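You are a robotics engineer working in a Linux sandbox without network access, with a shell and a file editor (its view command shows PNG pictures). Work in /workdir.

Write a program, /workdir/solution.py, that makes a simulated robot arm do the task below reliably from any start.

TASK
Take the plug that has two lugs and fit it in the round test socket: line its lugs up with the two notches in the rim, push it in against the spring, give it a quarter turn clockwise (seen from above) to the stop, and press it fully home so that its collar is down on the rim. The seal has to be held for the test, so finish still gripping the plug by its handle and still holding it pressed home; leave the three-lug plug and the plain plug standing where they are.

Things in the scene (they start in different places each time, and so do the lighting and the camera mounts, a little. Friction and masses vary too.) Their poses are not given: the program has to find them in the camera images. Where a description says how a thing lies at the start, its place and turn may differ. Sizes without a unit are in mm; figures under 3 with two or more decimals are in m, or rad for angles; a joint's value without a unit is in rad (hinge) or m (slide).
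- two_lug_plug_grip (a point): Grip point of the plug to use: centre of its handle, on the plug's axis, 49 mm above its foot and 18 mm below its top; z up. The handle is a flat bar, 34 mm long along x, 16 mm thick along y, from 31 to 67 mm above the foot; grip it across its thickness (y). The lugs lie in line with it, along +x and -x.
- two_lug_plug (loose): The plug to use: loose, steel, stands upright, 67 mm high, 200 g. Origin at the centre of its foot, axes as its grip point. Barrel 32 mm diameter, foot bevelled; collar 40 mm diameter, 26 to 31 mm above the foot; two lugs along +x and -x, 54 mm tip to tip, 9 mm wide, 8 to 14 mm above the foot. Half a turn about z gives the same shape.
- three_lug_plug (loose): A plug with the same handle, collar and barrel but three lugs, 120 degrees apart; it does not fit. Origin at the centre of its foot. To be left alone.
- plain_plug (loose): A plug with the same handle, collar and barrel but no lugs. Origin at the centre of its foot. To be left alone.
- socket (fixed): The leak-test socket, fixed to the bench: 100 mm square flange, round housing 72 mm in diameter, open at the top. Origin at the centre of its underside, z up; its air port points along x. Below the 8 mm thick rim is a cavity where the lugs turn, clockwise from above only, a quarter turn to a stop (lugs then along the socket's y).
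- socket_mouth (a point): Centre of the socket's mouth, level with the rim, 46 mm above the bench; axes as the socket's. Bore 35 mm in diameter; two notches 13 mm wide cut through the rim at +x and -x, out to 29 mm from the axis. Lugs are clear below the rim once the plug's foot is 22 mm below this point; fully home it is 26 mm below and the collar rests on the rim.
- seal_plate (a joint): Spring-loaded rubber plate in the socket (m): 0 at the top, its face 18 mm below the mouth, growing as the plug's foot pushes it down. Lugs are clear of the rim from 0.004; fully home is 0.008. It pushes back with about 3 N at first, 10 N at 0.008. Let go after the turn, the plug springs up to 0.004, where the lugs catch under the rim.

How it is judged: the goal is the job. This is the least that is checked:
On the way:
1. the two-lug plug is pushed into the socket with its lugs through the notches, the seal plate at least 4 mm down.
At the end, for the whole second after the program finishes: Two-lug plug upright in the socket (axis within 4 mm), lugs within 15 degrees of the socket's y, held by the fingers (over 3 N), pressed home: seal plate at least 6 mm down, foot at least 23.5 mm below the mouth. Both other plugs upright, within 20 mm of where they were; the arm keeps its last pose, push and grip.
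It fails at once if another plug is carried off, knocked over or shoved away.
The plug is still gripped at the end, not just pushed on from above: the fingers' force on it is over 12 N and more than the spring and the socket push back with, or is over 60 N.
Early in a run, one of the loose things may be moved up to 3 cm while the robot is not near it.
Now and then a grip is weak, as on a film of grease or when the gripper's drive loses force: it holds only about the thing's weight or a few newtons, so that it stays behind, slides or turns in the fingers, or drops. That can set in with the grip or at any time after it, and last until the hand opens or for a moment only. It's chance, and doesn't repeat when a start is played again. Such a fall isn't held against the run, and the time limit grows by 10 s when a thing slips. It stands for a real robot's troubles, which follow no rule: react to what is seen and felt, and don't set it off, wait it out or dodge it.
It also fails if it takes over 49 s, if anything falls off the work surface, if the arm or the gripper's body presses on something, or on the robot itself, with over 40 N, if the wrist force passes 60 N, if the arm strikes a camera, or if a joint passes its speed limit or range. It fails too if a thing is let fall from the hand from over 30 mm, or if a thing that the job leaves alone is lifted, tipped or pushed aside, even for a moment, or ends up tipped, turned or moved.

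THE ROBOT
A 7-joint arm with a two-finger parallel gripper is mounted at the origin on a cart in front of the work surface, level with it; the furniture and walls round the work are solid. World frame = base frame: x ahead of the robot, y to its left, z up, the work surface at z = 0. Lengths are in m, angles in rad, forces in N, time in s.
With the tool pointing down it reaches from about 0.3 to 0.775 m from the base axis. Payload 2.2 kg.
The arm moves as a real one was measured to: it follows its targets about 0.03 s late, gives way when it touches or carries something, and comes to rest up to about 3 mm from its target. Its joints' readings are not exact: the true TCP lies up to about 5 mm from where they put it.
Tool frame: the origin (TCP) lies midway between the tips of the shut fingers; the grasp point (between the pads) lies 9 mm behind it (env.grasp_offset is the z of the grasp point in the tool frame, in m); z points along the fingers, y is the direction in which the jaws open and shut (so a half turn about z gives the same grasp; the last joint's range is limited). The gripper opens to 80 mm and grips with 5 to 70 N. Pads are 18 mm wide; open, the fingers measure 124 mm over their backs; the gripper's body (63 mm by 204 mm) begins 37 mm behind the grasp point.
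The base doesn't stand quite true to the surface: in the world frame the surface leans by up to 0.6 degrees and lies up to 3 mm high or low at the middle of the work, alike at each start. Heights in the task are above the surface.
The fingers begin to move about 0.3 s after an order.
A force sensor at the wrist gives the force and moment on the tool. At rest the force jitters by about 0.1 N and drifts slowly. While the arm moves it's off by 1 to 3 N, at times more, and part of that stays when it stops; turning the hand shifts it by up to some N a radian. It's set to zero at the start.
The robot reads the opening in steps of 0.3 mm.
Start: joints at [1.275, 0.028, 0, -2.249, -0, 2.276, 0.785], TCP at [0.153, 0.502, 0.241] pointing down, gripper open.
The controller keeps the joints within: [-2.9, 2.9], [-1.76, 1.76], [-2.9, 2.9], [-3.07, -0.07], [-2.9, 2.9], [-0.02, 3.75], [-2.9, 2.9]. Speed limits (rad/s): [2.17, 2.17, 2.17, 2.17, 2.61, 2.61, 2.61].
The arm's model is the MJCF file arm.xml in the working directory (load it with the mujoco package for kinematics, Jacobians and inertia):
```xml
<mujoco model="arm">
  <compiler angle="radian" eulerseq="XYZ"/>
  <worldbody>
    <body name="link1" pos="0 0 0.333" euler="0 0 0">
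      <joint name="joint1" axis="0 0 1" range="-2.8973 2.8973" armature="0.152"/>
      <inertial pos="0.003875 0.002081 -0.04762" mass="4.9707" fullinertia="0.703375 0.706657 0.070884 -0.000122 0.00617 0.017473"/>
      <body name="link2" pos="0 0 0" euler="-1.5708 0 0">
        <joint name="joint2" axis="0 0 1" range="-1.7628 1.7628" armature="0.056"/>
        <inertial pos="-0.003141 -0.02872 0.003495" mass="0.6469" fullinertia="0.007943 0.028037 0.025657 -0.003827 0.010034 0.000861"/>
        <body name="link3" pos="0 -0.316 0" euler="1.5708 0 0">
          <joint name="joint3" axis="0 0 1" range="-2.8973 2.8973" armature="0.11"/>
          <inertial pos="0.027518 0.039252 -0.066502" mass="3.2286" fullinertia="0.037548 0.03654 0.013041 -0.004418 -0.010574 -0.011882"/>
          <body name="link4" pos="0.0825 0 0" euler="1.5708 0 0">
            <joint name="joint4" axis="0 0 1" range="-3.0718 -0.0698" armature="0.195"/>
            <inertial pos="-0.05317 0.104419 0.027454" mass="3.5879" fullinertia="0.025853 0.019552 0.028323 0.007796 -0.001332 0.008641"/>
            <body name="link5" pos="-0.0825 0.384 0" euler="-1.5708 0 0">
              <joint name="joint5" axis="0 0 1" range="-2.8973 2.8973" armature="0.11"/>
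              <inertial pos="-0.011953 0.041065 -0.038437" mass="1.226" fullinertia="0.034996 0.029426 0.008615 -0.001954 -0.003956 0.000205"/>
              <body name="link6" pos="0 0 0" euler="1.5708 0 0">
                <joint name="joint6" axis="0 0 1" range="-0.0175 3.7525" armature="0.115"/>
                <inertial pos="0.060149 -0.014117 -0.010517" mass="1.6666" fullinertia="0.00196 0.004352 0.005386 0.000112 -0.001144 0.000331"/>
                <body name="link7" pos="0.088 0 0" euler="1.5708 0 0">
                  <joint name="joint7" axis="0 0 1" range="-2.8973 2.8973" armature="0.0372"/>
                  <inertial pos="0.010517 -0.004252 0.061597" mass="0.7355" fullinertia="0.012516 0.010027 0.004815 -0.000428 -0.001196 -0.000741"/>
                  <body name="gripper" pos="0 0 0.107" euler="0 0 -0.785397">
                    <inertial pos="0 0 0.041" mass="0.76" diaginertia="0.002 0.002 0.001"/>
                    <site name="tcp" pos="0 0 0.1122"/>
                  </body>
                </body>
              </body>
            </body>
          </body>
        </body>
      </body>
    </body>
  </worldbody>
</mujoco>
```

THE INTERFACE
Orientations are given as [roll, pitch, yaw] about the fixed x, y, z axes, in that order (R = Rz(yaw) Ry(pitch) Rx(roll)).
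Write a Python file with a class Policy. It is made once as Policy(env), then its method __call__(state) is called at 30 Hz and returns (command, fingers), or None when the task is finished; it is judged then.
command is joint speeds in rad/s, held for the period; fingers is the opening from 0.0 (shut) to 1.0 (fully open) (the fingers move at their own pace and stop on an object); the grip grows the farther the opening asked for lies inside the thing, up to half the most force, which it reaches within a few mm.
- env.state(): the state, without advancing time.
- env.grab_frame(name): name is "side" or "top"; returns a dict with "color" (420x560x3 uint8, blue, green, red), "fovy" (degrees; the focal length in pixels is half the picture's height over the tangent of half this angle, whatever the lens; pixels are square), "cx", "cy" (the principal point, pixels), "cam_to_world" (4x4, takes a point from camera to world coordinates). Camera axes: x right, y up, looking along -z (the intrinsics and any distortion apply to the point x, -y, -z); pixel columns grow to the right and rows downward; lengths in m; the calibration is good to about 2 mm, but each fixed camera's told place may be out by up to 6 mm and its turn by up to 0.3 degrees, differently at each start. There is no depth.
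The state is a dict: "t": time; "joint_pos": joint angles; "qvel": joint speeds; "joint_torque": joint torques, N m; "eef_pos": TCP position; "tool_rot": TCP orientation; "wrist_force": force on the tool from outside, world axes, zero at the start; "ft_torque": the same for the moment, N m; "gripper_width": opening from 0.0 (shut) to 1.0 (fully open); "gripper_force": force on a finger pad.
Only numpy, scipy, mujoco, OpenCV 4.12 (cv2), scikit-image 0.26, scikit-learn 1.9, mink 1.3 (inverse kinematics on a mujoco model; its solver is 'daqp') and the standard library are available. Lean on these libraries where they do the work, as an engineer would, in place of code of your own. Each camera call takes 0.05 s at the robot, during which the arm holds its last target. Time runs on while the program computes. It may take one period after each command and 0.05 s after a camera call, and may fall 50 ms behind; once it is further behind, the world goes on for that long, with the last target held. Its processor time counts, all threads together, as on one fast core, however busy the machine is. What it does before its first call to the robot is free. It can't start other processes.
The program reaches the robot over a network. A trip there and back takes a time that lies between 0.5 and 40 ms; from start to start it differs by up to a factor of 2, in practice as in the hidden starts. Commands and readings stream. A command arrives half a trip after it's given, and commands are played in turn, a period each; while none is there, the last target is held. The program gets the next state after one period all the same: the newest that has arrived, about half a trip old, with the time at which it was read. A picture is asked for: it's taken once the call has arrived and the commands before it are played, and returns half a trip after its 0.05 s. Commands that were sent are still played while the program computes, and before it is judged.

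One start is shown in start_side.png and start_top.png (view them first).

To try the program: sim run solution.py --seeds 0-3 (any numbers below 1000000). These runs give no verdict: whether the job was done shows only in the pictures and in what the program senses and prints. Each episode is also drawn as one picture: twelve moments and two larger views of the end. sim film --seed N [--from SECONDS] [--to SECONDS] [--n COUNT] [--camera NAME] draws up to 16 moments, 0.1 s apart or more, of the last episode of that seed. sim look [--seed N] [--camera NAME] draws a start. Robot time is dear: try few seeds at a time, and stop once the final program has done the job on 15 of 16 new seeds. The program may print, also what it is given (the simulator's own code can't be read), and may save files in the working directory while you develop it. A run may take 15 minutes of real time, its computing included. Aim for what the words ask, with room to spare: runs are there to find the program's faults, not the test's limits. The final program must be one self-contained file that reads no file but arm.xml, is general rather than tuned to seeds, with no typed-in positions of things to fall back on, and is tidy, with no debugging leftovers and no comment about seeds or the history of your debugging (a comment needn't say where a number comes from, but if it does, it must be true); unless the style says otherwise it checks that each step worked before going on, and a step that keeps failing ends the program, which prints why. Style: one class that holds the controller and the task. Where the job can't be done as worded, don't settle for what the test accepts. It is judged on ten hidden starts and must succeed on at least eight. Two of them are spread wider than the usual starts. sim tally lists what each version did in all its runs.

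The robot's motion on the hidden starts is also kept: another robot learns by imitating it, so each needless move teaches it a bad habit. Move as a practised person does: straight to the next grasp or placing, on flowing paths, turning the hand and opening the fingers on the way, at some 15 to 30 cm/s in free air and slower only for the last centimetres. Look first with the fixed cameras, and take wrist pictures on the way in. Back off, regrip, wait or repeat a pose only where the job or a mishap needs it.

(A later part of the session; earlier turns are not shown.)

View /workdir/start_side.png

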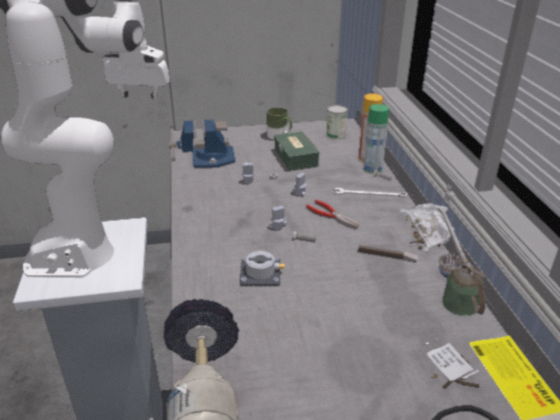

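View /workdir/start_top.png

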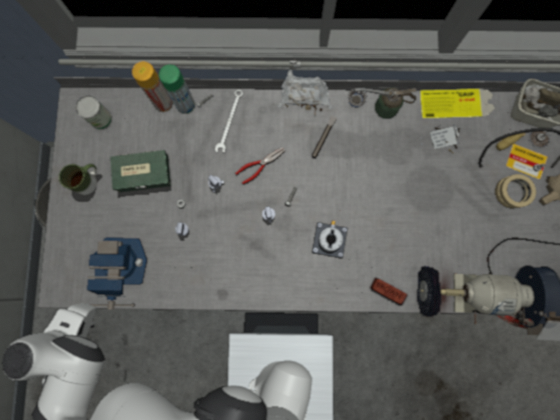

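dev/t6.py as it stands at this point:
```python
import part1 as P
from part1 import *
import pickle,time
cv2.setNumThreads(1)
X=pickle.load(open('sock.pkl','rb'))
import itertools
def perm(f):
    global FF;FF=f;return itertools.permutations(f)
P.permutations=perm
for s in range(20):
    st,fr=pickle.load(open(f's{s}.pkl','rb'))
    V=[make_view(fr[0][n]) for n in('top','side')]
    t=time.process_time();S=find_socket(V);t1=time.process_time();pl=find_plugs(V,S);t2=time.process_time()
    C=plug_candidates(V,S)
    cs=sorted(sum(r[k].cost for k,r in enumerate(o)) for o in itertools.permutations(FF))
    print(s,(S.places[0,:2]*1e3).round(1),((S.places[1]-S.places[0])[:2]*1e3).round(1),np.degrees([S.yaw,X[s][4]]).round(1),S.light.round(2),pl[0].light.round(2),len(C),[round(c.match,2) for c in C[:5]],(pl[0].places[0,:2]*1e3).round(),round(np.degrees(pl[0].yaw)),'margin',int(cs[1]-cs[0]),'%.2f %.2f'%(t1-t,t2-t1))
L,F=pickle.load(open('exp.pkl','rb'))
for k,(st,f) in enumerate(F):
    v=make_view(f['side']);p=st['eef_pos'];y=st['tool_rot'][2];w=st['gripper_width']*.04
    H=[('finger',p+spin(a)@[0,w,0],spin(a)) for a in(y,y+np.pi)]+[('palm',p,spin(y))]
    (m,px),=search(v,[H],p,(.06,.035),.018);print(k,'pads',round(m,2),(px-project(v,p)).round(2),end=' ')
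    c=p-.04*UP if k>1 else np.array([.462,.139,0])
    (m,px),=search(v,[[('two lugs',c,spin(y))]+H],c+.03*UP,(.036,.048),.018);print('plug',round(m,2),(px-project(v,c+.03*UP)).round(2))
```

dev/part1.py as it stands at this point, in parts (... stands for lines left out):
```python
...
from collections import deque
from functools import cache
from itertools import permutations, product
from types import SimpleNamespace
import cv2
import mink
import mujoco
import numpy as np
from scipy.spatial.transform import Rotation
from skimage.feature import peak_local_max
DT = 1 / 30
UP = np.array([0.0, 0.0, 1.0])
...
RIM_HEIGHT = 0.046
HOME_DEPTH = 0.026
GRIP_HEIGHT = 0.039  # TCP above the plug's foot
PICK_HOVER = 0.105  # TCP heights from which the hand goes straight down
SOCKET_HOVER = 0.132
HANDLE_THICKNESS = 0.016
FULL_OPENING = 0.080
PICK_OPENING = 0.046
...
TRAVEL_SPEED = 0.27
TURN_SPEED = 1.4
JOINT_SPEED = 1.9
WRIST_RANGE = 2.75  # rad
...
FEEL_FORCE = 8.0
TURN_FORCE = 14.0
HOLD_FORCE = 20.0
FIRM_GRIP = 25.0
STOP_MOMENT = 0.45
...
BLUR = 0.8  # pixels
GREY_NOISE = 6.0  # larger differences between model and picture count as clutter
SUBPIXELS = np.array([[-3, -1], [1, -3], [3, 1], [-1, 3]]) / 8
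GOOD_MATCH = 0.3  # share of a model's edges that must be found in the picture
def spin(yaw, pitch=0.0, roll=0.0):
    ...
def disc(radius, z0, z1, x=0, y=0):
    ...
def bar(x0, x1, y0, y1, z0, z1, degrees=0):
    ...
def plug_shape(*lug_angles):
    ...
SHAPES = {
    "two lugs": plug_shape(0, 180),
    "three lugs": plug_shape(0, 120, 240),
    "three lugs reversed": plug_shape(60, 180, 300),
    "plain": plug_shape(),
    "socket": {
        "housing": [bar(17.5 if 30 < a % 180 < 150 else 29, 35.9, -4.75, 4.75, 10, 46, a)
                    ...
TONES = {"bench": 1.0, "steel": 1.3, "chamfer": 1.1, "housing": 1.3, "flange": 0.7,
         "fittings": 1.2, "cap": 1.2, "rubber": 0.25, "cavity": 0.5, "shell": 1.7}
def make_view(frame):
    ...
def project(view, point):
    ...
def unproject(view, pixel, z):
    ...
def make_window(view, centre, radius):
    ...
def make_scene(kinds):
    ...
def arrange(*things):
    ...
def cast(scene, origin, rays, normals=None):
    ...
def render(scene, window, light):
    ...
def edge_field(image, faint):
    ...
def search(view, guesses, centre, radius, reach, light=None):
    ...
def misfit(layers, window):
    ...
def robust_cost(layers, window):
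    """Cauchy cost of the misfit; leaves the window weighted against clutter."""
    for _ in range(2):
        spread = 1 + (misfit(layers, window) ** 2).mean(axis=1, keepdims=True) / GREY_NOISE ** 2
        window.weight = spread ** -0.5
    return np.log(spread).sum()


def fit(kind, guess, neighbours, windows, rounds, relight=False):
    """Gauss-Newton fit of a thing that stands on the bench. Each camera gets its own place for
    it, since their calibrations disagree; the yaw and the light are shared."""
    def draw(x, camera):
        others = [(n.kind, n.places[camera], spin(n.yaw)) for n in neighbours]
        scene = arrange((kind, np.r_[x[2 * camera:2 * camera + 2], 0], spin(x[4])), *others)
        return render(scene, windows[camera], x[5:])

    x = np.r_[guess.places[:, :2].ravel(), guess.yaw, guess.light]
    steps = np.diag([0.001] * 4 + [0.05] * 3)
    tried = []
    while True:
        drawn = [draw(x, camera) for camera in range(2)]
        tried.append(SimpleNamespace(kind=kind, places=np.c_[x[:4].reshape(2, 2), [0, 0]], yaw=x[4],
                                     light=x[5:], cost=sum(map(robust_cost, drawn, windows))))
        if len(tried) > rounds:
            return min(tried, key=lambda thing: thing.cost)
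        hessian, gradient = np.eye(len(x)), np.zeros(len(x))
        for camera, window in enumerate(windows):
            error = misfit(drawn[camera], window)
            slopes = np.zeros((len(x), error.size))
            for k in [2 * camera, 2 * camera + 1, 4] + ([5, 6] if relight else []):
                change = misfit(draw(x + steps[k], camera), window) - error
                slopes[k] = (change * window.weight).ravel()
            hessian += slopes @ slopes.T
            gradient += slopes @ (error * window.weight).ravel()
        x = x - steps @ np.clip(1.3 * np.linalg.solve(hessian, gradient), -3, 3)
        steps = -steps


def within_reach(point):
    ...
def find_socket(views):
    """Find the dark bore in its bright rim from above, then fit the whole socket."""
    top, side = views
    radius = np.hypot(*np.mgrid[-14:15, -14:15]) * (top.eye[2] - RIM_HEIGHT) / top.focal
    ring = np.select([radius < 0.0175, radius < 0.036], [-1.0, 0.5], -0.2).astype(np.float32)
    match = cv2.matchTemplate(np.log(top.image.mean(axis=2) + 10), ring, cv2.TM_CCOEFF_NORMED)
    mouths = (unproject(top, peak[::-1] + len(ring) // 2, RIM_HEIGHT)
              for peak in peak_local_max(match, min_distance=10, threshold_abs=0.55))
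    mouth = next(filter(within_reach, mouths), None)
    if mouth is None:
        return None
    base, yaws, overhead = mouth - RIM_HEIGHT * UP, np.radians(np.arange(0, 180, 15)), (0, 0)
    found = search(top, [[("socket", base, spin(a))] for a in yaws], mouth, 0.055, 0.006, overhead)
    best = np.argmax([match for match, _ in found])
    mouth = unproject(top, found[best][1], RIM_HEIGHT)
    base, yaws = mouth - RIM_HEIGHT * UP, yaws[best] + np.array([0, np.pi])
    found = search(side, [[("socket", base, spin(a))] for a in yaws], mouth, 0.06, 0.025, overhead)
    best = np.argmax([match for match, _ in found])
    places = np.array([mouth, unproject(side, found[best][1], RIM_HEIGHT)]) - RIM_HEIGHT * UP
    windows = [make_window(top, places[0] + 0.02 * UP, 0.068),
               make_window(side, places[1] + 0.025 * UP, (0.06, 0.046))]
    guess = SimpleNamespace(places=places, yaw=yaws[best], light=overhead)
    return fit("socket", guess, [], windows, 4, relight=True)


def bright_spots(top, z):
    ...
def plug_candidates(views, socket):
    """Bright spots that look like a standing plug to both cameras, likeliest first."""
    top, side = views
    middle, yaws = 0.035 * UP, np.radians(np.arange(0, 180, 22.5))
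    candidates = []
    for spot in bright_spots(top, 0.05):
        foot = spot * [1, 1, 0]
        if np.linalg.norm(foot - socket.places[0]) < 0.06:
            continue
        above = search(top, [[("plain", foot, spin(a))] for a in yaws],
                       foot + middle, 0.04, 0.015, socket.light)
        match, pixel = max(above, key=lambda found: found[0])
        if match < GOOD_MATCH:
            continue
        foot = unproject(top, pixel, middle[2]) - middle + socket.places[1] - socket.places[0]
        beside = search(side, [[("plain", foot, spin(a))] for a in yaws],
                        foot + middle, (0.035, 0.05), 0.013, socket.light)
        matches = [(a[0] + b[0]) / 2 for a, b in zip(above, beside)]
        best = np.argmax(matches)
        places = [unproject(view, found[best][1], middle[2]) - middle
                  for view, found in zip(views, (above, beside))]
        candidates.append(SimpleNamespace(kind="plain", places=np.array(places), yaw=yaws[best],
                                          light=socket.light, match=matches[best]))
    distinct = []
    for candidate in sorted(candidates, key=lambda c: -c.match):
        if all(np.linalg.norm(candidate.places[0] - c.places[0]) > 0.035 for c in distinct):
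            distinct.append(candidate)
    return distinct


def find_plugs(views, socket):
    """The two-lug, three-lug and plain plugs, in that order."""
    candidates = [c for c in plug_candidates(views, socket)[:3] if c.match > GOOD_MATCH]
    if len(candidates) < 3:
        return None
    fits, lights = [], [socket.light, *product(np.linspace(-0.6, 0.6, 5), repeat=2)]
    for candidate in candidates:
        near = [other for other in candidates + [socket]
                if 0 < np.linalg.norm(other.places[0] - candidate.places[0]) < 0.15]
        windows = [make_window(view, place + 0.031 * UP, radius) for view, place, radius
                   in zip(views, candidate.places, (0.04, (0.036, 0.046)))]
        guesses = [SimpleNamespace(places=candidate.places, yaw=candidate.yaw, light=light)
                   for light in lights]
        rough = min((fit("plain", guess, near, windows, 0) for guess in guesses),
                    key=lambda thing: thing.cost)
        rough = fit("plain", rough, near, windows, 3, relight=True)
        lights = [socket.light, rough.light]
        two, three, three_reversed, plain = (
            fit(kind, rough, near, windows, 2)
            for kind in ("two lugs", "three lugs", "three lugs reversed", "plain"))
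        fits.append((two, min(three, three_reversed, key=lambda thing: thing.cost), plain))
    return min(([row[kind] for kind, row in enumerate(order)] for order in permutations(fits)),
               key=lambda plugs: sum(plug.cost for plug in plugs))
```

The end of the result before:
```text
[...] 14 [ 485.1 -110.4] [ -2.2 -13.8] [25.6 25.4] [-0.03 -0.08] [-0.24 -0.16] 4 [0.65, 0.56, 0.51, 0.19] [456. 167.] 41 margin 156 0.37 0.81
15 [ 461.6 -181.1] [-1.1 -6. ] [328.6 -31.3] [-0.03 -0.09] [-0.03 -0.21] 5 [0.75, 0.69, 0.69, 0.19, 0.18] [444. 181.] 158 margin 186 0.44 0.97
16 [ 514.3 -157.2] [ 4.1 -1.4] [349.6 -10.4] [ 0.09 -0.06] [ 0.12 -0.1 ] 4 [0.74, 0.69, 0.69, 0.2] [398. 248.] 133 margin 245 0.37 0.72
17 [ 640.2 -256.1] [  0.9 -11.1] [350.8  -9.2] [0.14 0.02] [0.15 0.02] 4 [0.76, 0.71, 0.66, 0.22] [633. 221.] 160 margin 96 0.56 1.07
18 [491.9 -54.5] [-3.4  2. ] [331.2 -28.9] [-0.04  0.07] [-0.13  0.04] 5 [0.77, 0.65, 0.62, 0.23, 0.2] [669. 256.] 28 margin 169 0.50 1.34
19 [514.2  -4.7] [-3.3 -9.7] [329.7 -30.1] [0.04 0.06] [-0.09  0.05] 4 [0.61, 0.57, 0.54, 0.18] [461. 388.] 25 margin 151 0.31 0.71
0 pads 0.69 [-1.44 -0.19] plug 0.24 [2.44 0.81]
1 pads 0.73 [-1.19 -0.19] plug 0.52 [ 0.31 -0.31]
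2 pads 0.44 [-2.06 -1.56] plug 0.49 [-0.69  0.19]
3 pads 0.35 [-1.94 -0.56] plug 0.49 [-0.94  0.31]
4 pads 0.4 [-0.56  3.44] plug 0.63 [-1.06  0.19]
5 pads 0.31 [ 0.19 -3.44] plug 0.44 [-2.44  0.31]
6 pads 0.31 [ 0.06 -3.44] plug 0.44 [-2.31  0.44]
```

```bash
cd /workdir/dev; python - <<'E'
s=open('part1.py').read()
a=s.index('    fits, lights =');b=s.index('        two, three, three_reversed, plain')
s=s[:a]+'''    sites = []
    for candidate in candidates:
        near = [other for other in candidates + [socket]
                if 0 < np.linalg.norm(other.places[0] - candidate.places[0]) < 0.15]
        windows = [make_window(view, place + 0.031 * UP, radius) for view, place, radius
                   in zip(views, candidate.places, (0.04, (0.036, 0.046)))]
        sites.append((candidate, near, windows))
    light = min([socket.light, *product((-0.5, -0.17, 0, 0.17, 0.5), repeat=2)],
                key=lambda slope: sum(fit("plain", *site, slope, 0).cost for site in sites))
    fits = []
    for candidate, near, windows in sites:
        rough = fit("plain", candidate, near, windows, light, 3, relight=True)
'''+s[b:]
def rep(a,b):
    global s
    assert s.count(a)==1,a
    s=s.replace(a,b)
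rep('neighbours, windows, rounds, relight','neighbours, windows, light, rounds, relight')
rep('guess.yaw, guess.light]','guess.yaw, light]')
rep('near, windows, 2)','near, windows, rough.light, 2)')
rep(', yaw=yaws[best], light=overhead)',', yaw=yaws[best])')
rep('[], windows, 4,','[], windows, overhead, 4,')
rep('light=socket.light, match','match')
open('part1.py','w').write(s)
E
OPENBLAS_NUM_THREADS=1 python t6.py | head -20
cat > part2.py <<'E'
# ---------------------------------------------------------------- controller and task

class Policy:
    """The task is a generator that yields once per control period. It steers `pose`, the target
    [x, y, z, yaw] of the downward hand, directly or by strokes that overlap into one path."""

    def __init__(self, env):
        cv2.setNumThreads(1)
        self.env = env
        model = mujoco.MjModel.from_xml_path("arm.xml")
        self.arm = mink.Configuration(model)
        self.tool_task = mink.FrameTask("tcp", "site", position_cost=1.0, orientation_cost=0.5)
        self.elbow_task = mink.PostureTask(model, cost=[0, 0, 0.02, 0, 0, 0, 0])
        speeds = {model.joint(i).name: JOINT_SPEED for i in range(model.njnt)}
        self.limits = [mink.ConfigurationLimit(model, min_distance_from_limits=0.04),
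                       mink.VelocityLimit(model, speeds)]
        self.state = self.pose = None
        self.strokes = np.zeros((0, 4))  # changes of pose for the coming periods
        self.opening = FULL_OPENING
        self.loads = deque(maxlen=4)  # recent upward force and moment about the vertical
        self.tare = np.zeros(2)
        self.socket = self.plug = self.side = None
        self.other_plugs = []
        self.side_error = np.zeros(3)  # where a camera sees the hand, less where the joints say
        self.top_error = np.zeros(3)
        self.task = self.run()

    def __call__(self, state):
        self.state = state
        self.loads.append((state["wrist_force"][2], state["ft_torque"][2]))
        if self.pose is None:
            self.arm.update(state["joint_pos"])
            self.elbow_task.set_target(state["joint_pos"])
            self.pose = np.r_[state["eef_pos"], state["tool_rot"][2]]
        try:
            next(self.task)
        except StopIteration as end:
            print(end.value)
            return None
        self.pose = self.pose + self.strokes[:1].sum(axis=0)
        self.strokes = self.strokes[1:]
        self.tool_task.set_target(mink.SE3.from_rotation_and_translation(
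            mink.SO3.from_rpy_radians(np.pi, 0, self.pose[3]), self.pose[:3]))
        speeds = mink.solve_ik(self.arm, [self.tool_task, self.elbow_task], DT, "daqp",
                               damping=1e-6, limits=self.limits)
        self.arm.integrate_inplace(speeds, DT)
        return speeds, self.opening / FULL_OPENING

    # ------------------------------------------------------------ senses

    @property
    def push(self):
        return self.loads[-1][0] - self.tare[0]

    @property
    def moment(self):
        return self.loads[-1][1] - self.tare[1]

    @property
    def width(self):
        return self.state["gripper_width"] * FULL_OPENING

    @property
    def depth(self):
        """Of the held plug's foot below the rim, as far as the joints can tell."""
        return RIM_HEIGHT + GRIP_HEIGHT - self.state["eef_pos"][2]

    def hand_empty(self):
        return self.width < HANDLE_THICKNESS - 0.004

    def grip_firm(self):
        return (abs(self.width - HANDLE_THICKNESS) < 0.0015
                and self.state["gripper_force"] > FIRM_GRIP)

    def survey(self):
        """Find everything with both cameras; the arm must be out of their way."""
        views = [make_view(self.env.grab_frame(name)) for name in ("top", "side")]
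        self.socket = self.socket or find_socket(views)
        plugs = self.socket and find_plugs(views, self.socket)
        if plugs:
            self.plug, *self.other_plugs = plugs
        return bool(plugs)

    def glance(self):
        """Take a side picture; gives the TCP, the yaw and the hand as expected in it."""
        self.side = make_view(self.env.grab_frame("side"))
        self.state = self.env.state()
        tcp, yaw = self.state["eef_pos"] + self.side_error, self.state["tool_rot"][2]
        fingers = [("finger", tcp + spin(a) @ [0, self.width / 2, 0], spin(a))
                   for a in (yaw, yaw + np.pi)]
        return tcp, yaw, fingers + [("palm", tcp, spin(yaw))]

    def sight_hand(self, things, centre, radius):
        """Update `side_error` from where `things`, carried by the hand, show in the picture."""
        (match, pixel), = search(self.side, [things], centre, radius, 0.017)
        if match > GOOD_MATCH:
            distance = self.side.matrix[2] @ (centre - self.side.eye)
            seen = self.side.eye + distance * np.linalg.solve(self.side.matrix, [*pixel, 1])
            self.side_error = self.side_error + seen - centre

    def sight_plug(self, hand):
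        """Follow the standing plug if it was moved; False if it isn't to be seen."""
        middle = 0.033 * UP
        foot = self.plug.places[1]
        yaws = self.plug.yaw + np.radians([0, -20, 20])
        guesses = [[("two lugs", foot, spin(yaw)), *hand] for yaw in yaws]
        (stayed, _), = search(self.side, guesses[:1], foot + middle, (0.034, 0.048), 0.003)
        found = search(self.side, guesses, foot + middle, (0.034, 0.048), (0.036, 0.024))
        for (match, pixel), yaw in sorted(zip(found, yaws), key=lambda item: -item[0][0]):
            place = unproject(self.side, pixel, middle[2]) - middle
            apart = min(np.linalg.norm(place - other.places[1]) for other in self.other_plugs)
            if match > max(GOOD_MATCH, stayed + 0.08) and apart > 0.035:
                self.plug.places, self.plug.yaw = self.plug.places + place - foot, yaw
                return True
        return stayed > GOOD_MATCH

    def aim(self, thing, rise=0.0, trust=0.5):
        """The x, y that put the hand over `thing`. The side view is exact across its line of
        sight. Along it, it is as good as the bench's height `rise` is known, and shares with the
        top view according to `trust`."""
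        on_bench = thing.places[1] - self.side_error
        sight = thing.places[1] - self.side.eye
        place = (on_bench + sight * (rise - on_bench[2]) / sight[2])[:2]
        along = sight[:2] / np.linalg.norm(sight[:2])
        from_top = (thing.places[0] - self.top_error)[:2]
        return place + (1 - trust) * along * (along @ (from_top - place))

    # ------------------------------------------------------------ motion

    @property
    def goal(self):
        return self.pose + self.strokes.sum(axis=0)

    def stroke(self, xy=None, z=None, yaw=None, speed=TRAVEL_SPEED, ramp=0.45, delay=0.0):
        """Add a smooth straight move on top of those under way."""
        change = np.zeros(4)
        for axes, value in ((slice(0, 2), xy), (2, z), (3, yaw)):
            if value is not None:
                change[axes] = value - self.goal[axes]
        cruise = max(np.linalg.norm(change[:3]) / speed, abs(change[3]) / TURN_SPEED, DT)
        profile = np.convolve(np.ones(round(cruise / DT)), np.hanning(round(ramp / DT) + 2)[1:-1])
        steps = np.outer(np.pad(profile / profile.sum(), (round(delay / DT), 0)), change)
        self.strokes = np.pad(self.strokes, ((0, max(len(steps) - len(self.strokes), 0)), (0, 0)))
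        self.strokes[:len(steps)] += steps

    def flow(self, left=0.0, unless=lambda: False):
        """Follow the strokes until `left` seconds remain; brakes and gives False on `unless`."""
        while len(self.strokes) > round(left / DT):
            if unless():
                self.strokes = np.outer([0.7, 0.45, 0.25, 0.1], self.strokes[0])
                return False
            yield
        return True

    def wait(self, seconds, until=lambda: False):
        for _ in range(round(seconds / DT)):
            if until():
                return True
            yield
        return until()

    def bear_down(self, force, speed=0.03):
        """One period of vertical force control."""
        self.pose[2] -= np.clip(0.003 * (force - self.push), -speed, speed) * DT

    def give_way(self):
        """One period of letting the bore lead the hand sideways."""
        strain = self.state["eef_pos"][:2] - self.pose[:2]
        self.pose[:2] += 0.15 * (strain - np.clip(strain, -0.001, 0.001))

    def plan_yaws(self):
        """Hand yaws at the plug and at the socket: least turning that leaves the wrist room."""
        def wrist(thing, yaw):
            return np.arctan2(thing.places[0][1], thing.places[0][0]) + np.pi / 4 - yaw

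        half_turns = np.pi * np.arange(-3, 3)
        picks = [a for a in self.plug.yaw + half_turns
                 if abs(wrist(self.plug, a)) < WRIST_RANGE]
        fits = [a for a in self.socket.yaw + half_turns
                if -WRIST_RANGE < wrist(self.socket, a) < WRIST_RANGE - np.radians(95)]
        return min(product(picks, fits), key=lambda p: abs(p[0] - self.pose[3]) + abs(p[1] - p[0]))

    # ------------------------------------------------------------ task

    def run(self):
        """Each step gives None if it worked, or else what went wrong."""
        if not (self.survey() or self.survey()):
            return "Stopped: the cameras don't show a socket and three standing plugs."
        for attempt in range(4):
            fault = ((yield from self.pick(insist=attempt > 0)) or (yield from self.carry())
                     or (yield from self.insert()) or (yield from self.turn())
                     or (yield from self.hold()))
            if not fault:
                return "Done: the plug is turned to the stop and held home."
            print(f"Attempt {attempt + 1}: {fault}.")
            return "Stopped"

    def grip(self):
        self.opening = 0.0
        yield from self.wait(1.2, until=self.grip_firm)
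        yield from self.wait(0.1)
        return self.grip_firm()

    def pick(self, insist):
        self.opening = PICK_OPENING
        self.stroke(self.plug.places.mean(axis=0)[:2], PICK_HOVER, self.plan_yaws()[0])
        yield from self.flow()
        tcp, _, hand = self.glance()
        self.sight_hand(hand, tcp + 0.009 * UP, (0.045, 0.035))
        if not self.sight_plug(hand) and not insist:
            print("the plug is no longer where it was seen")
        place = self.aim(self.plug)
        detour = np.linalg.norm(place - self.pose[:2])
        self.stroke(place, yaw=self.plan_yaws()[0], speed=0.15, ramp=0.25)
        self.stroke(z=GRIP_HEIGHT, speed=0.15, ramp=0.35, delay=detour / 0.1)
        self.tare = np.mean(self.loads, axis=0)
        if not (yield from self.flow(0.3, unless=lambda: self.push > FEEL_FORCE)):
            return "the fingers came down on something"
        if not (yield from self.grip()):
            return "the grip on the handle isn't firm"
        self.top_error = (self.plug.places[0] - self.state["eef_pos"]) * [1, 1, 0]

    def carry(self):
        self.stroke(z=SOCKET_HOVER, speed=0.24, ramp=0.35)
        self.stroke(self.aim(self.socket), yaw=self.plan_yaws()[1], delay=0.33)
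        if not (yield from self.flow(unless=self.hand_empty)):
            return "the plug slipped out of the fingers"

    def insert(self):
        tcp, yaw, hand = self.glance()
        foot = tcp - GRIP_HEIGHT * UP
        self.sight_hand([("two lugs", foot, spin(yaw)), *hand], foot + 0.03 * UP, (0.036, 0.048))
        self.tare = np.mean(self.loads, axis=0)
        self.stroke(self.aim(self.socket), ramp=0.3)
        self.stroke(z=RIM_HEIGHT + GRIP_HEIGHT + 0.02, speed=0.1, ramp=0.35)
        if not (yield from self.sink()):
            self.stroke(self.aim(self.socket, rise=-self.depth, trust=1.0), speed=0.02, ramp=0.15)
            if not (yield from self.feel_for_opening()):
                return "the plug doesn't go into the socket"
            if not (yield from self.sink()):
                return "lugs"
        yield from self.press(TURN_FORCE)

    def sink(self):
        """Go down lightly; True once the lugs are in the notches, False if stopped short."""
        depths = deque(maxlen=6)
        while self.depth < 0.015:
            depths.append(self.depth)
            if len(depths) == depths.maxlen and np.ptp(depths) < 0.0004 and self.push > 4:
                return False
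            self.bear_down(FEEL_FORCE)
            yield
        return True

    def feel_for_opening(self):
        start = self.depth
        while len(self.strokes):
            self.bear_down(FEEL_FORCE)
            yield
        centre = self.pose.copy()
        for t in np.arange(0, 4, DT):
            if self.depth > start + 0.003:
                return True
            angle = 9 * np.sqrt(t)
            self.pose[:2] = centre[:2] + 0.0005 * angle * np.array([np.cos(angle), np.sin(angle)])
            self.bear_down(FEEL_FORCE)
            yield
        return False

    def press(self, force):
        for _ in range(round(2.0 / DT)):
            if self.push > force - 1:
                return True
            self.bear_down(force + 3)
            self.give_way()
            yield
        return False

    def turn(self):
        start = self.pose[3]
        self.stroke(yaw=start - np.radians(70), ramp=0.3)
        while not (start - self.pose[3] > np.radians(80) and self.moment > STOP_MOMENT):
            if start - self.pose[3] > np.radians(100):
                return "no stop"
            self.pose[3] -= 0.22 * DT
            self.give_way()
            yield

    def hold(self):
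        yield from self.press(HOLD_FORCE)
        yield from self.wait(0.3)
E
cat part1.py part2.py > ../solution.py
cat > tail.py <<'E'

# ---- development logging
import pickle as _pk
_Base=Policy; _search=search; _EV=[]
def search(view,guesses,centre,radius,reach,light=None):
    r=_search(view,guesses,centre,radius,reach,light)
    if light is None: print('   search',guesses[0][0][0],[(round(m,2),(p-project(view,centre)).round(1).tolist()) for m,p in r[:7]])
    return r
class _Env:
    def __init__(s,e): s.e=e;s.fr=[]
    def state(s): return s.e.state()
    def grab_frame(s,n):
        f=s.e.grab_frame(n);s.fr.append((n,s.e.state(),f));return f
class Policy(_Base):
    def __init__(s,env):
        super().__init__(_Env(env));s.log=[];s.ph=None
    def __call__(s,st):
        r=super().__call__(st)
        g=s.task;n=[]
        while g is not None and g.gi_frame is not None: n.append(g.gi_code.co_name);g=g.gi_yieldfrom
        ph='/'.join(x for x in n[1:] if x not in('flow','wait'))
        if ph!=s.ph:
            s.ph=ph;print('%.2f'%st['t'],ph,(st['eef_pos']*1e3).round(1),'yaw %.1f depth %.1f push %.1f M %.2f w %.1f g %.0f'%(np.degrees(st['tool_rot'][2]),s.depth*1e3,s.push,s.moment,s.width*1e3,st['gripper_force']))
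        s.log.append(dict(st,ref=s.pose.copy(),ph=ph,push=s.push,M=s.moment,depth=s.depth))
        if r is None:
            if s.plug: print('aims side/top',(s.aim(s.socket,trust=1)*1e3).round(1),(s.aim(s.socket,trust=0)*1e3).round(1),'syaw %.1f'%np.degrees(s.socket.yaw))
            _pk.dump((s.log,s.env.fr),open('/workdir/dev/last.pkl','wb'))
        return r
E
cat > go.sh <<'E'
#!/bin/bash
cd /workdir; cat solution.py dev/tail.py $EXTRA > dev/try.py
for s in "$@"; do rm -f dev/last.pkl; sim run dev/try.py --seeds $s | grep -v '^1 run'; mv dev/last.pkl dev/r$s.pkl; done
E
cat > lg.py <<'E'
import pickle,sys,numpy as np
L,F=pickle.load(open(f'/workdir/dev/r{sys.argv[1]}.pkl','rb'));np.set_printoptions(suppress=True,linewidth=200)
a,b,k=float(sys.argv[2]),float(sys.argv[3]),int(sys.argv[4])
for l in [l for l in L if a<=l['t']<=b][::k]: print('%.2f'%l['t'],l['ph'],(l['eef_pos'][:2]*1e3).round(1),'d%.1f'%(l['depth']*1e3),((l['eef_pos']-l['ref'][:3])*1e3).round(1),np.degrees([l['tool_rot'][2],l['ref'][3]]).round(1),l['wrist_force'][:2].round(1),'P%.1f M%.2f w%.1f g%.0f'%(l['push'],l['M'],l['gripper_width']*80,l['gripper_force']))
E
chmod +x go.sh; ./go.sh 0 1; python lg.py 0 7 30 3
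```

```text
0 [ 615.2 -265.4] [-6.7 -1.5] [326.7 -33.4] [0.03 0.15] [0.02 0.18] 5 [0.79, 0.74, 0.66, 0.21, 0.19] [471. 143.] 15 margin 208 0.48 1.19
1 [ 502.2 -228. ] [  6.2 -15.3] [30.7 30.7] [ 0.09 -0.12] [ 0.14 -0.17] 3 [0.7, 0.61, 0.59] [421. 353.] 64 margin 189 0.41 0.99
2 [ 575.7 -159.2] [-1.8  5.8] [331.8 -28.1] [-0.03  0.22] [0.03 0.43] 8 [0.55, 0.52, 0.49, 0.24, 0.23] [551. 240.] 157 margin 192 0.52 1.58
3 [ 382.1 -191.7] [ 2.8 -1.9] [5.1 5.5] [-0.06  0.01] [-0.04  0.01] 5 [0.72, 0.71, 0.62, 0.27, 0.19] [657. 206.] 68 margin 151 0.61 1.36
4 [ 581.  -147.4] [ 3.7 -6.2] [331.  -29.1] [0.05 0.08] [0.02 0.02] 5 [0.73, 0.7, 0.62, 0.22, 0.19] [481. 297.] 154 margin 187 0.38 1.01
5 [ 613.2 -257.7] [0.8 2.3] [345.5 -14.5] [0.01 0.02] [-0.16 -0.19] 4 [0.68, 0.65, 0.57, 0.21] [495. 237.] 49 margin 177 0.42 1.44
6 [ 582.1 -138.4] [3.9 5.3] [-8.1 -8.7] [ 0.11 -0.01] [ 0.14 -0.01] 4 [0.74, 0.74, 0.61, 0.18] [557.  72.] 164 margin 119 0.43 1.19
7 [538.8 -24.6] [-6.7 -0.8] [341.6 -18.6] [0.04 0.02] [-0.01 -0.01] 4 [0.73, 0.65, 0.6, 0.19] [522. 102.] 27 margin 182 0.41 1.56
8 [ 424.2 -189.6] [ 2.3 -8.3] [19.6 19.6] [-0.05  0.09] [-0.04  0.09] 6 [0.78, 0.75, 0.7, 0.27, 0.23] [494. 119.] 69 margin 181 0.58 1.31
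9 [ 493.5 -233.2] [-12.7  -0.9] [19.2 19.1] [0.22 0.02] [0.22 0.03] 4 [0.75, 0.73, 0.67, 0.2] [488. 424.] 7 margin 77 0.40 0.95
10 [ 543.6 -278.9] [-0.5  5.3] [335.1 -24.3] [-0.03 -0.06] [-0.08 -0.12] 4 [0.58, 0.56, 0.52, 0.18] [480. 160.] 102 margin 97 0.39 1.02
11 [ 373.6 -208.9] [9.  5.1] [328.3 -32.3] [-0.08 -0.05] [0.59 0.51] 5 [0.67, 0.43, 0.43, 0.27, 0.2] [593. 266.] 167 margin 109 0.59 1.41
12 [ 544.7 -159.3] [-6.8 -4.6] [338.6 -22.1] [ 0.02 -0.06] [ 0.01 -0.21] 5 [0.72, 0.68, 0.66, 0.21, 0.19] [402. 221.] -7 margin 256 0.60 1.58
13 [ 551.7 -206.6] [-6.8 -0.8] [343.8 -16.5] [0.05 0.01] [0.19 0.04] 4 [0.69, 0.67, 0.59, 0.27] [450. 299.] 44 margin 95 0.63 1.48
14 [ 485.1 -110.4] [ -2.2 -13.8] [25.6 25.4] [-0.03 -0.08] [-0.22 -0.15] 4 [0.65, 0.56, 0.51, 0.19] [457. 167.] 41 margin 166 0.36 0.91
15 [ 461.6 -181.1] [-1.1 -6. ] [328.6 -31.3] [-0.03 -0.09] [-0.01 -0.21] 5 [0.75, 0.69, 0.69, 0.19, 0.18] [444. 181.] 158 margin 185 0.50 0.99
16 [ 514.3 -157.2] [ 4.1 -1.4] [349.6 -10.4] [ 0.09 -0.06] [ 0.12 -0.1 ] 4 [0.74, 0.69, 0.69, 0.2] [398. 248.] 133 margin 229 0.36 0.88
17 [ 640.2 -256.1] [  0.9 -11.1] [350.8  -9.2] [0.14 0.02] [0.15 0.02] 4 [0.76, 0.71, 0.66, 0.22] [633. 221.] 160 margin 127 0.41 0.91
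18 [491.9 -54.5] [-3.4  2. ] [331.2 -28.9] [-0.04  0.07] [-0.15  0.01] 5 [0.77, 0.65, 0.62, 0.23, 0.2] [669. 256.] 28 margin 186 0.33 1.01
19 [514.2  -4.7] [-3.3 -9.7] [329.7 -30.1] [0.04 0.06] [-0.07  0.02] 4 [0.61, 0.57, 0.54, 0.18] [461. 388.] 26 margin 156 0.37 0.88
seed 0: ran (13.67 s, 1.97 s of it while the program computed)
  peaks (forces smoothed over 0.04 s; joint_speed as a share of its limit): {'wrist_N': 19.83, 'joint_speed': 0.63}
  printed:
    0.00 pick [152.9 501.3 240.5] yaw 73.0 depth -155.5 push 0.0 M -0.00 w 79.9 g 0
       search finger [(0.78, [-1.2, 0.1])]
       search two lugs [(0.51, [0.1, -0.2])]
       search two lugs [(0.51, [0.2, -0.3]), (0.51, [0.1, 0.4]), (0.45, [0.2, -0.6])]
    4.82 pick/grip [464.6 141.1  65. ] yaw 15.5 depth 20.0 push -1.1 M -0.00 w 46.1 g 0
    5.58 carry [467.2 141.9  38.6] yaw 15.5 depth 46.4 push 1.0 M 0.00 w 15.9 g 35
       search two lugs [(0.66, [-0.7, 0.3])]
    7.95 insert/sink [ 612.3 -268.9  130.1] yaw -33.3 depth -45.2 push 0.1 M 0.01 w 15.9 g 35
    9.47 insert/press [ 612.8 -267.6   69.9] yaw -33.4 depth 15.1 push 0.2 M 0.00 w 15.9 g 35
    9.97 turn [ 612.9 -267.6   60.6] yaw -33.4 depth 24.4 push 13.9 M -0.00 w 15.9 g 35
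    11.83 hold/press [ 613.2 -268.4   60.7] yaw -126.4 depth 24.3 push 14.1 M 0.62 w 15.9 g 35
    12.07 hold [ 613.1 -268.3   60.5] yaw -126.5 depth 24.5 push 19.9 M 0.67 w 15.9 g 35
    Done: the plug is turned to the stop and held home.
    12.37  [ 613.1 -268.3   60.4] yaw -126.5 depth 24.6 push 19.9 M 0.67 w 15.9 g 35
    aims side/top [ 613.7 -266.7] [ 613.4 -267.6] syaw 326.7
seed 0 drawn, picture: /workdir/pics/film_22_0.png
seed 1: ran (12.96 s, 1.16 s of it while the program computed)
  peaks (forces smoothed over 0.04 s; joint_speed as a share of its limit): {'wrist_N': 19.61, 'joint_speed': 0.63}
  printed:
    0.00 pick [152.9 501.3 240.5] yaw 73.0 depth -155.5 push 0.0 M 0.00 w 79.9 g 0
       search finger [(0.57, [1.2, 1.4])]
       search two lugs [(0.38, [0.1, 0.4])]
       search two lugs [(0.38, [0.1, 0.7]), (0.31, [-1.1, 0.4]), (0.29, [1.1, 0.9])]
    3.48 pick/grip [424.4 347.   64.6] yaw 63.8 depth 20.4 push -0.4 M 0.00 w 46.1 g 0
    4.24 carry [426.3 348.5  38.7] yaw 63.8 depth 46.3 push 0.5 M 0.01 w 15.9 g 35
       search two lugs [(0.64, [-0.8, 0.1])]
    7.17 insert/sink [ 507.1 -236.   130.8] yaw 30.7 depth -45.7 push -0.4 M 0.01 w 15.9 g 35
    8.82 insert/press [ 508.3 -236.1   69.2] yaw 30.6 depth 15.8 push 0.4 M 0.02 w 15.9 g 35
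    9.29 turn [ 508.4 -236.1   60.4] yaw 30.6 depth 24.6 push 13.6 M 0.01 w 15.9 g 35
    11.19 hold/press [ 507.8 -241.5   60.5] yaw -62.8 depth 24.5 push 16.3 M 0.46 w 15.9 g 35
    11.36 hold [ 507.7 -241.4   60.4] yaw -62.9 depth 24.6 push 19.7 M 0.51 w 15.9 g 35
    Done: the plug is turned to the stop and held home.
    11.66  [ 507.7 -241.4   60.3] yaw -62.9 depth 24.7 push 19.7 M 0.52 w 15.9 g 35
    aims side/top [ 508.  -236.2] [ 508.8 -232.9] syaw 30.7
seed 1 drawn, picture: /workdir/pics/film_23_1.png
7.02 carry [543.  -79.1] d-46.2 [-6.6 13.5 -0.8] [-11.  -12.5] [ 2.4 -3.7] P-1.1 M-0.01 w15.9 g35
7.12 carry [ 551.9 -104.6] d-46.3 [-6.8 13.6 -0.7] [-14.1 -15.5] [ 2.  -2.7] P-0.9 M-0.02 w15.9 g35
7.22 carry [ 560.8 -130.2] d-46.2 [-7.  13.5 -0.8] [-17.1 -18.6] [ 2.1 -2.9] P-2.2 M-0.02 w15.9 g35
7.32 carry [ 569.8 -155.6] d-46.0 [-7.1 13.6 -1. ] [-20.2 -21.7] [ 3.4 -3.3] P-1.7 M-0.02 w15.9 g35
7.42 carry [ 578.8 -181. ] d-46.0 [-7.3 13.8 -1. ] [-23.2 -24.7] [ 1.2 -3.6] P-1.2 M-0.02 w15.9 g35
7.52 carry [ 587.7 -206.4] d-46.0 [-7.4 14.  -1. ] [-26.3 -27.7] [ 2.6 -4.5] P-2.1 M-0.02 w15.9 g35
7.62 carry [ 596.6 -231.6] d-45.9 [-6.9 12.1 -1.1] [-29.2 -30.5] [ 2.3 -5.1] P-2.9 M-0.03 w15.9 g35
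7.72 carry [ 604.5 -254.2] d-45.5 [-4.8  5.6 -1.5] [-31.7 -32.5] [ 2.5 -5.5] P-2.3 M-0.03 w15.9 g35
7.82 carry [ 609.7 -267.9] d-45.0 [-1.9 -1.6 -2. ] [-33.  -33.2] [ 3.2 -6.2] P-2.4 M-0.03 w15.9 g35
7.92 carry [ 611.9 -269.8] d-45.0 [-0.  -2.6 -2. ] [-33.3 -33.3] [ 2.7 -4.7] P-1.7 M-0.02 w15.9 g35
8.07 insert/sink [ 612.9 -266.9] d-44.9 [0.7 0.3 1.2] [-33.3 -33.3] [ 2.6 -4.1] P0.2 M-0.00 w15.9 g35
8.17 insert/sink [ 612.1 -266.8] d-42.3 [-1.1  0.4  5.8] [-33.3 -33.3] [ 1.4 -5. ] P1.1 M-0.00 w15.9 g35
8.27 insert/sink [ 612.1 -266.7] d-33.5 [-1.4  0.4  8.2] [-33.3 -33.3] [ 2.7 -5. ] P0.8 M-0.00 w15.9 g35
8.37 insert/sink [ 612.2 -266.8] d-19.3 [-1.3  0.4  4.6] [-33.3 -33.3] [ 1.6 -6.2] P-0.7 M-0.00 w15.9 g35
8.47 insert/sink [ 612.5 -266.9] d-7.4 [-1.   0.3 -1.2] [-33.3 -33.3] [ 1.6 -5. ] P-1.8 M-0.00 w15.9 g35
8.57 insert/sink [ 612.9 -267.1] d-3.6 [-0.6  0.  -1.9] [-33.3 -33.3] [ 2.6 -4.8] P-1.2 M-0.00 w15.9 g35
8.67 insert/sink [ 613.2 -267.2] d-3.8 [-0.3 -0.   0.8] [-33.3 -33.3] [ 2.4 -5.2] P0.1 M-0.00 w15.9 g35
8.77 insert/sink [ 612.7 -267.1] d-2.1 [-0.8  0.1  1.4] [-33.3 -33.3] [ 3.  -4.9] P-0.1 M-0.00 w15.9 g35
8.87 insert/sink [ 612.7 -267.1] d1.2 [-0.8  0.1  0.4] [-33.3 -33.3] [ 1.5 -6.9] P1.7 M0.01 w15.9 g35
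8.97 insert/sink [ 612.9 -267.5] d3.4 [-0.6 -0.3  0.5] [-33.3 -33.3] [ 1.9 -6.8] P0.5 M-0.01 w15.9 g35
9.07 insert/sink [ 612.9 -267.6] d5.6 [-0.7 -0.4  0.6] [-33.4 -33.3] [ 1.9 -6.6] P0.1 M0.00 w15.9 g35
9.17 insert/sink [ 612.8 -267.6] d7.8 [-0.7 -0.5  0.8] [-33.4 -33.3] [ 2.4 -6.4] P-0.0 M0.00 w15.9 g35
9.27 insert/sink [ 612.8 -267.6] d10.2 [-0.7 -0.4  0.7] [-33.4 -33.3] [ 2.6 -6.4] P0.3 M-0.01 w15.9 g35
9.37 insert/sink [ 612.8 -267.6] d12.7 [-0.7 -0.4  0.7] [-33.4 -33.3] [ 2.4 -6.3] P0.0 M0.01 w15.9 g35
9.47 insert/press [ 612.8 -267.6] d15.1 [-0.7 -0.4  0.8] [-33.4 -33.3] [ 2.3 -6.8] P0.2 M0.00 w15.9 g35
9.57 insert/press [ 612.8 -267.7] d17.1 [-0.7 -0.5  1.8] [-33.4 -33.3] [ 1.1 -5.8] P3.7 M-0.01 w15.9 g35
9.67 insert/press [ 612.9 -267.6] d18.1 [-0.7 -0.4  3.8] [-33.4 -33.3] [ 0.9 -6.1] P5.3 M-0.01 w15.9 g35
9.77 insert/press [ 612.9 -267.6] d20.4 [-0.7 -0.4  4.5] [-33.4 -33.3] [ 0.3 -5.3] P6.8 M-0.00 w15.9 g35
9.87 insert/press [ 612.9 -267.6] d23.0 [-0.6 -0.5  4.6] [-33.4 -33.3] [-0.4 -5.3] P8.5 M-0.01 w15.9 g35
9.97 turn [ 612.9 -267.6] d24.4 [-0.6 -0.5  4.7] [-33.4 -33.8] [-3.3 -4.2] P13.9 M-0.00 w15.9 g35
10.07 turn [ 613.1 -267.7] d24.4 [-0.4 -0.6  4.8] [-34.8 -37. ] [ 0.4 -3.6] P9.7 M0.05 w15.9 g35
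10.17 turn [ 613.6 -267.9] d24.4 [ 0.1 -0.7  4.8] [-40.  -44.4] [-0.1 -4. ] P9.8 M0.09 w15.9 g35
10.27 turn [ 613.8 -268.3] d24.3 [ 0.3 -1.1  4.8] [-48.9 -53.7] [-0.5 -6. ] P9.3 M0.04 w15.9 g35
10.37 turn [ 613.8 -268.4] d24.4 [ 0.3 -1.2  4.8] [-58.3 -63. ] [ 0.5 -7.4] P9.0 M0.05 w15.9 g35
10.47 turn [ 613.8 -268.5] d24.4 [ 0.3 -1.2  4.7] [-67.6 -72.4] [ 0.2 -6.1] P9.9 M0.04 w15.9 g35
10.57 turn [ 613.8 -268.7] d24.4 [ 0.3 -1.2  4.7] [-77.  -81.7] [-1.3 -7.6] P10.5 M0.04 w15.9 g35
10.67 turn [ 613.8 -268.8] d24.4 [ 0.3 -1.2  4.8] [-86.3 -91.1] [-0.9 -7.9] P11.5 M0.04 w15.9 g35
10.77 turn [ 613.8 -268.9] d24.4 [ 0.3 -1.2  4.8] [ -95.6 -100.4] [-3.4 -7.8] P10.7 M0.05 w15.9 g35
10.87 turn [ 613.8 -268.9] d24.3 [ 0.3 -1.2  4.8] [-104.9 -109.4] [-5.1 -7.5] P10.6 M0.04 w15.9 g35
10.97 turn [ 613.8 -268.9] d24.3 [ 0.3 -1.1  4.8] [-113.  -115.5] [-4.1 -6.6] P10.5 M0.02 w15.9 g35
11.07 turn [ 613.7 -269. ] d24.4 [ 0.2 -1.1  4.8] [-116.9 -117.6] [-4.3 -6.7] P10.4 M0.04 w15.9 g35
11.17 turn [ 613.8 -269. ] d24.4 [ 0.2 -1.1  4.8] [-118.2 -118.9] [-5.4 -6.3] P10.5 M0.06 w15.9 g35
11.27 turn [ 613.7 -269. ] d24.4 [ 0.2 -1.   4.8] [-119.5 -120.2] [-5.4 -6.5] P11.1 M0.07 w15.9 g35
11.37 turn [ 613.8 -269. ] d24.3 [ 0.3 -1.   4.8] [-120.7 -121.4] [-5.7 -6.5] P11.0 M0.06 w15.9 g35
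11.47 turn [ 613.7 -269. ] d24.4 [ 0.2 -1.   4.8] [-122.  -122.7] [-5.8 -6.4] P10.6 M0.07 w15.9 g35
11.57 turn [ 613.7 -269. ] d24.3 [ 0.2 -1.   4.8] [-123.3 -123.9] [-7.5 -5. ] P12.7 M0.20 w15.9 g35
11.67 turn [ 613.5 -268.8] d24.4 [ 0.  -0.8  4.8] [-124.4 -125.2] [-8.4 -4.7] P14.5 M0.32 w15.9 g35
11.77 turn [ 613.3 -268.5] d24.3 [-0.2 -0.5  4.9] [-125.6 -126.5] [-9.3 -4.1] P14.6 M0.36 w15.9 g35
11.87 hold/press [ 613.2 -268.4] d24.3 [-0.3 -0.4  6.6] [-126.5 -126.9] [-9.1 -4.1] P14.2 M0.68 w15.9 g35
11.97 hold/press [ 613.1 -268.3] d24.5 [-0.4 -0.3  8.5] [-126.5 -126.9] [-9.  -3.8] P17.4 M0.67 w15.9 g35
12.07 hold [ 613.1 -268.3] d24.5 [-0.4 -0.3  9.3] [-126.5 -126.9] [-9.5 -3.7] P19.9 M0.67 w15.9 g35
12.17 hold [ 613.1 -268.3] d24.5 [-0.4 -0.3  9.3] [-126.5 -126.9] [-9.6 -3.6] P19.9 M0.67 w15.9 g35
12.27 hold [ 613.1 -268.3] d24.6 [-0.4 -0.3  9.2] [-126.5 -126.9] [-9.6 -3.8] P19.9 M0.67 w15.9 g35
12.37  [ 613.1 -268.3] d24.6 [-0.4 -0.3  9.2] [-126.5 -126.9] [-9.5 -3.6] P19.9 M0.67 w15.9 g35
```

View /workdir/pics/film_23_1.png

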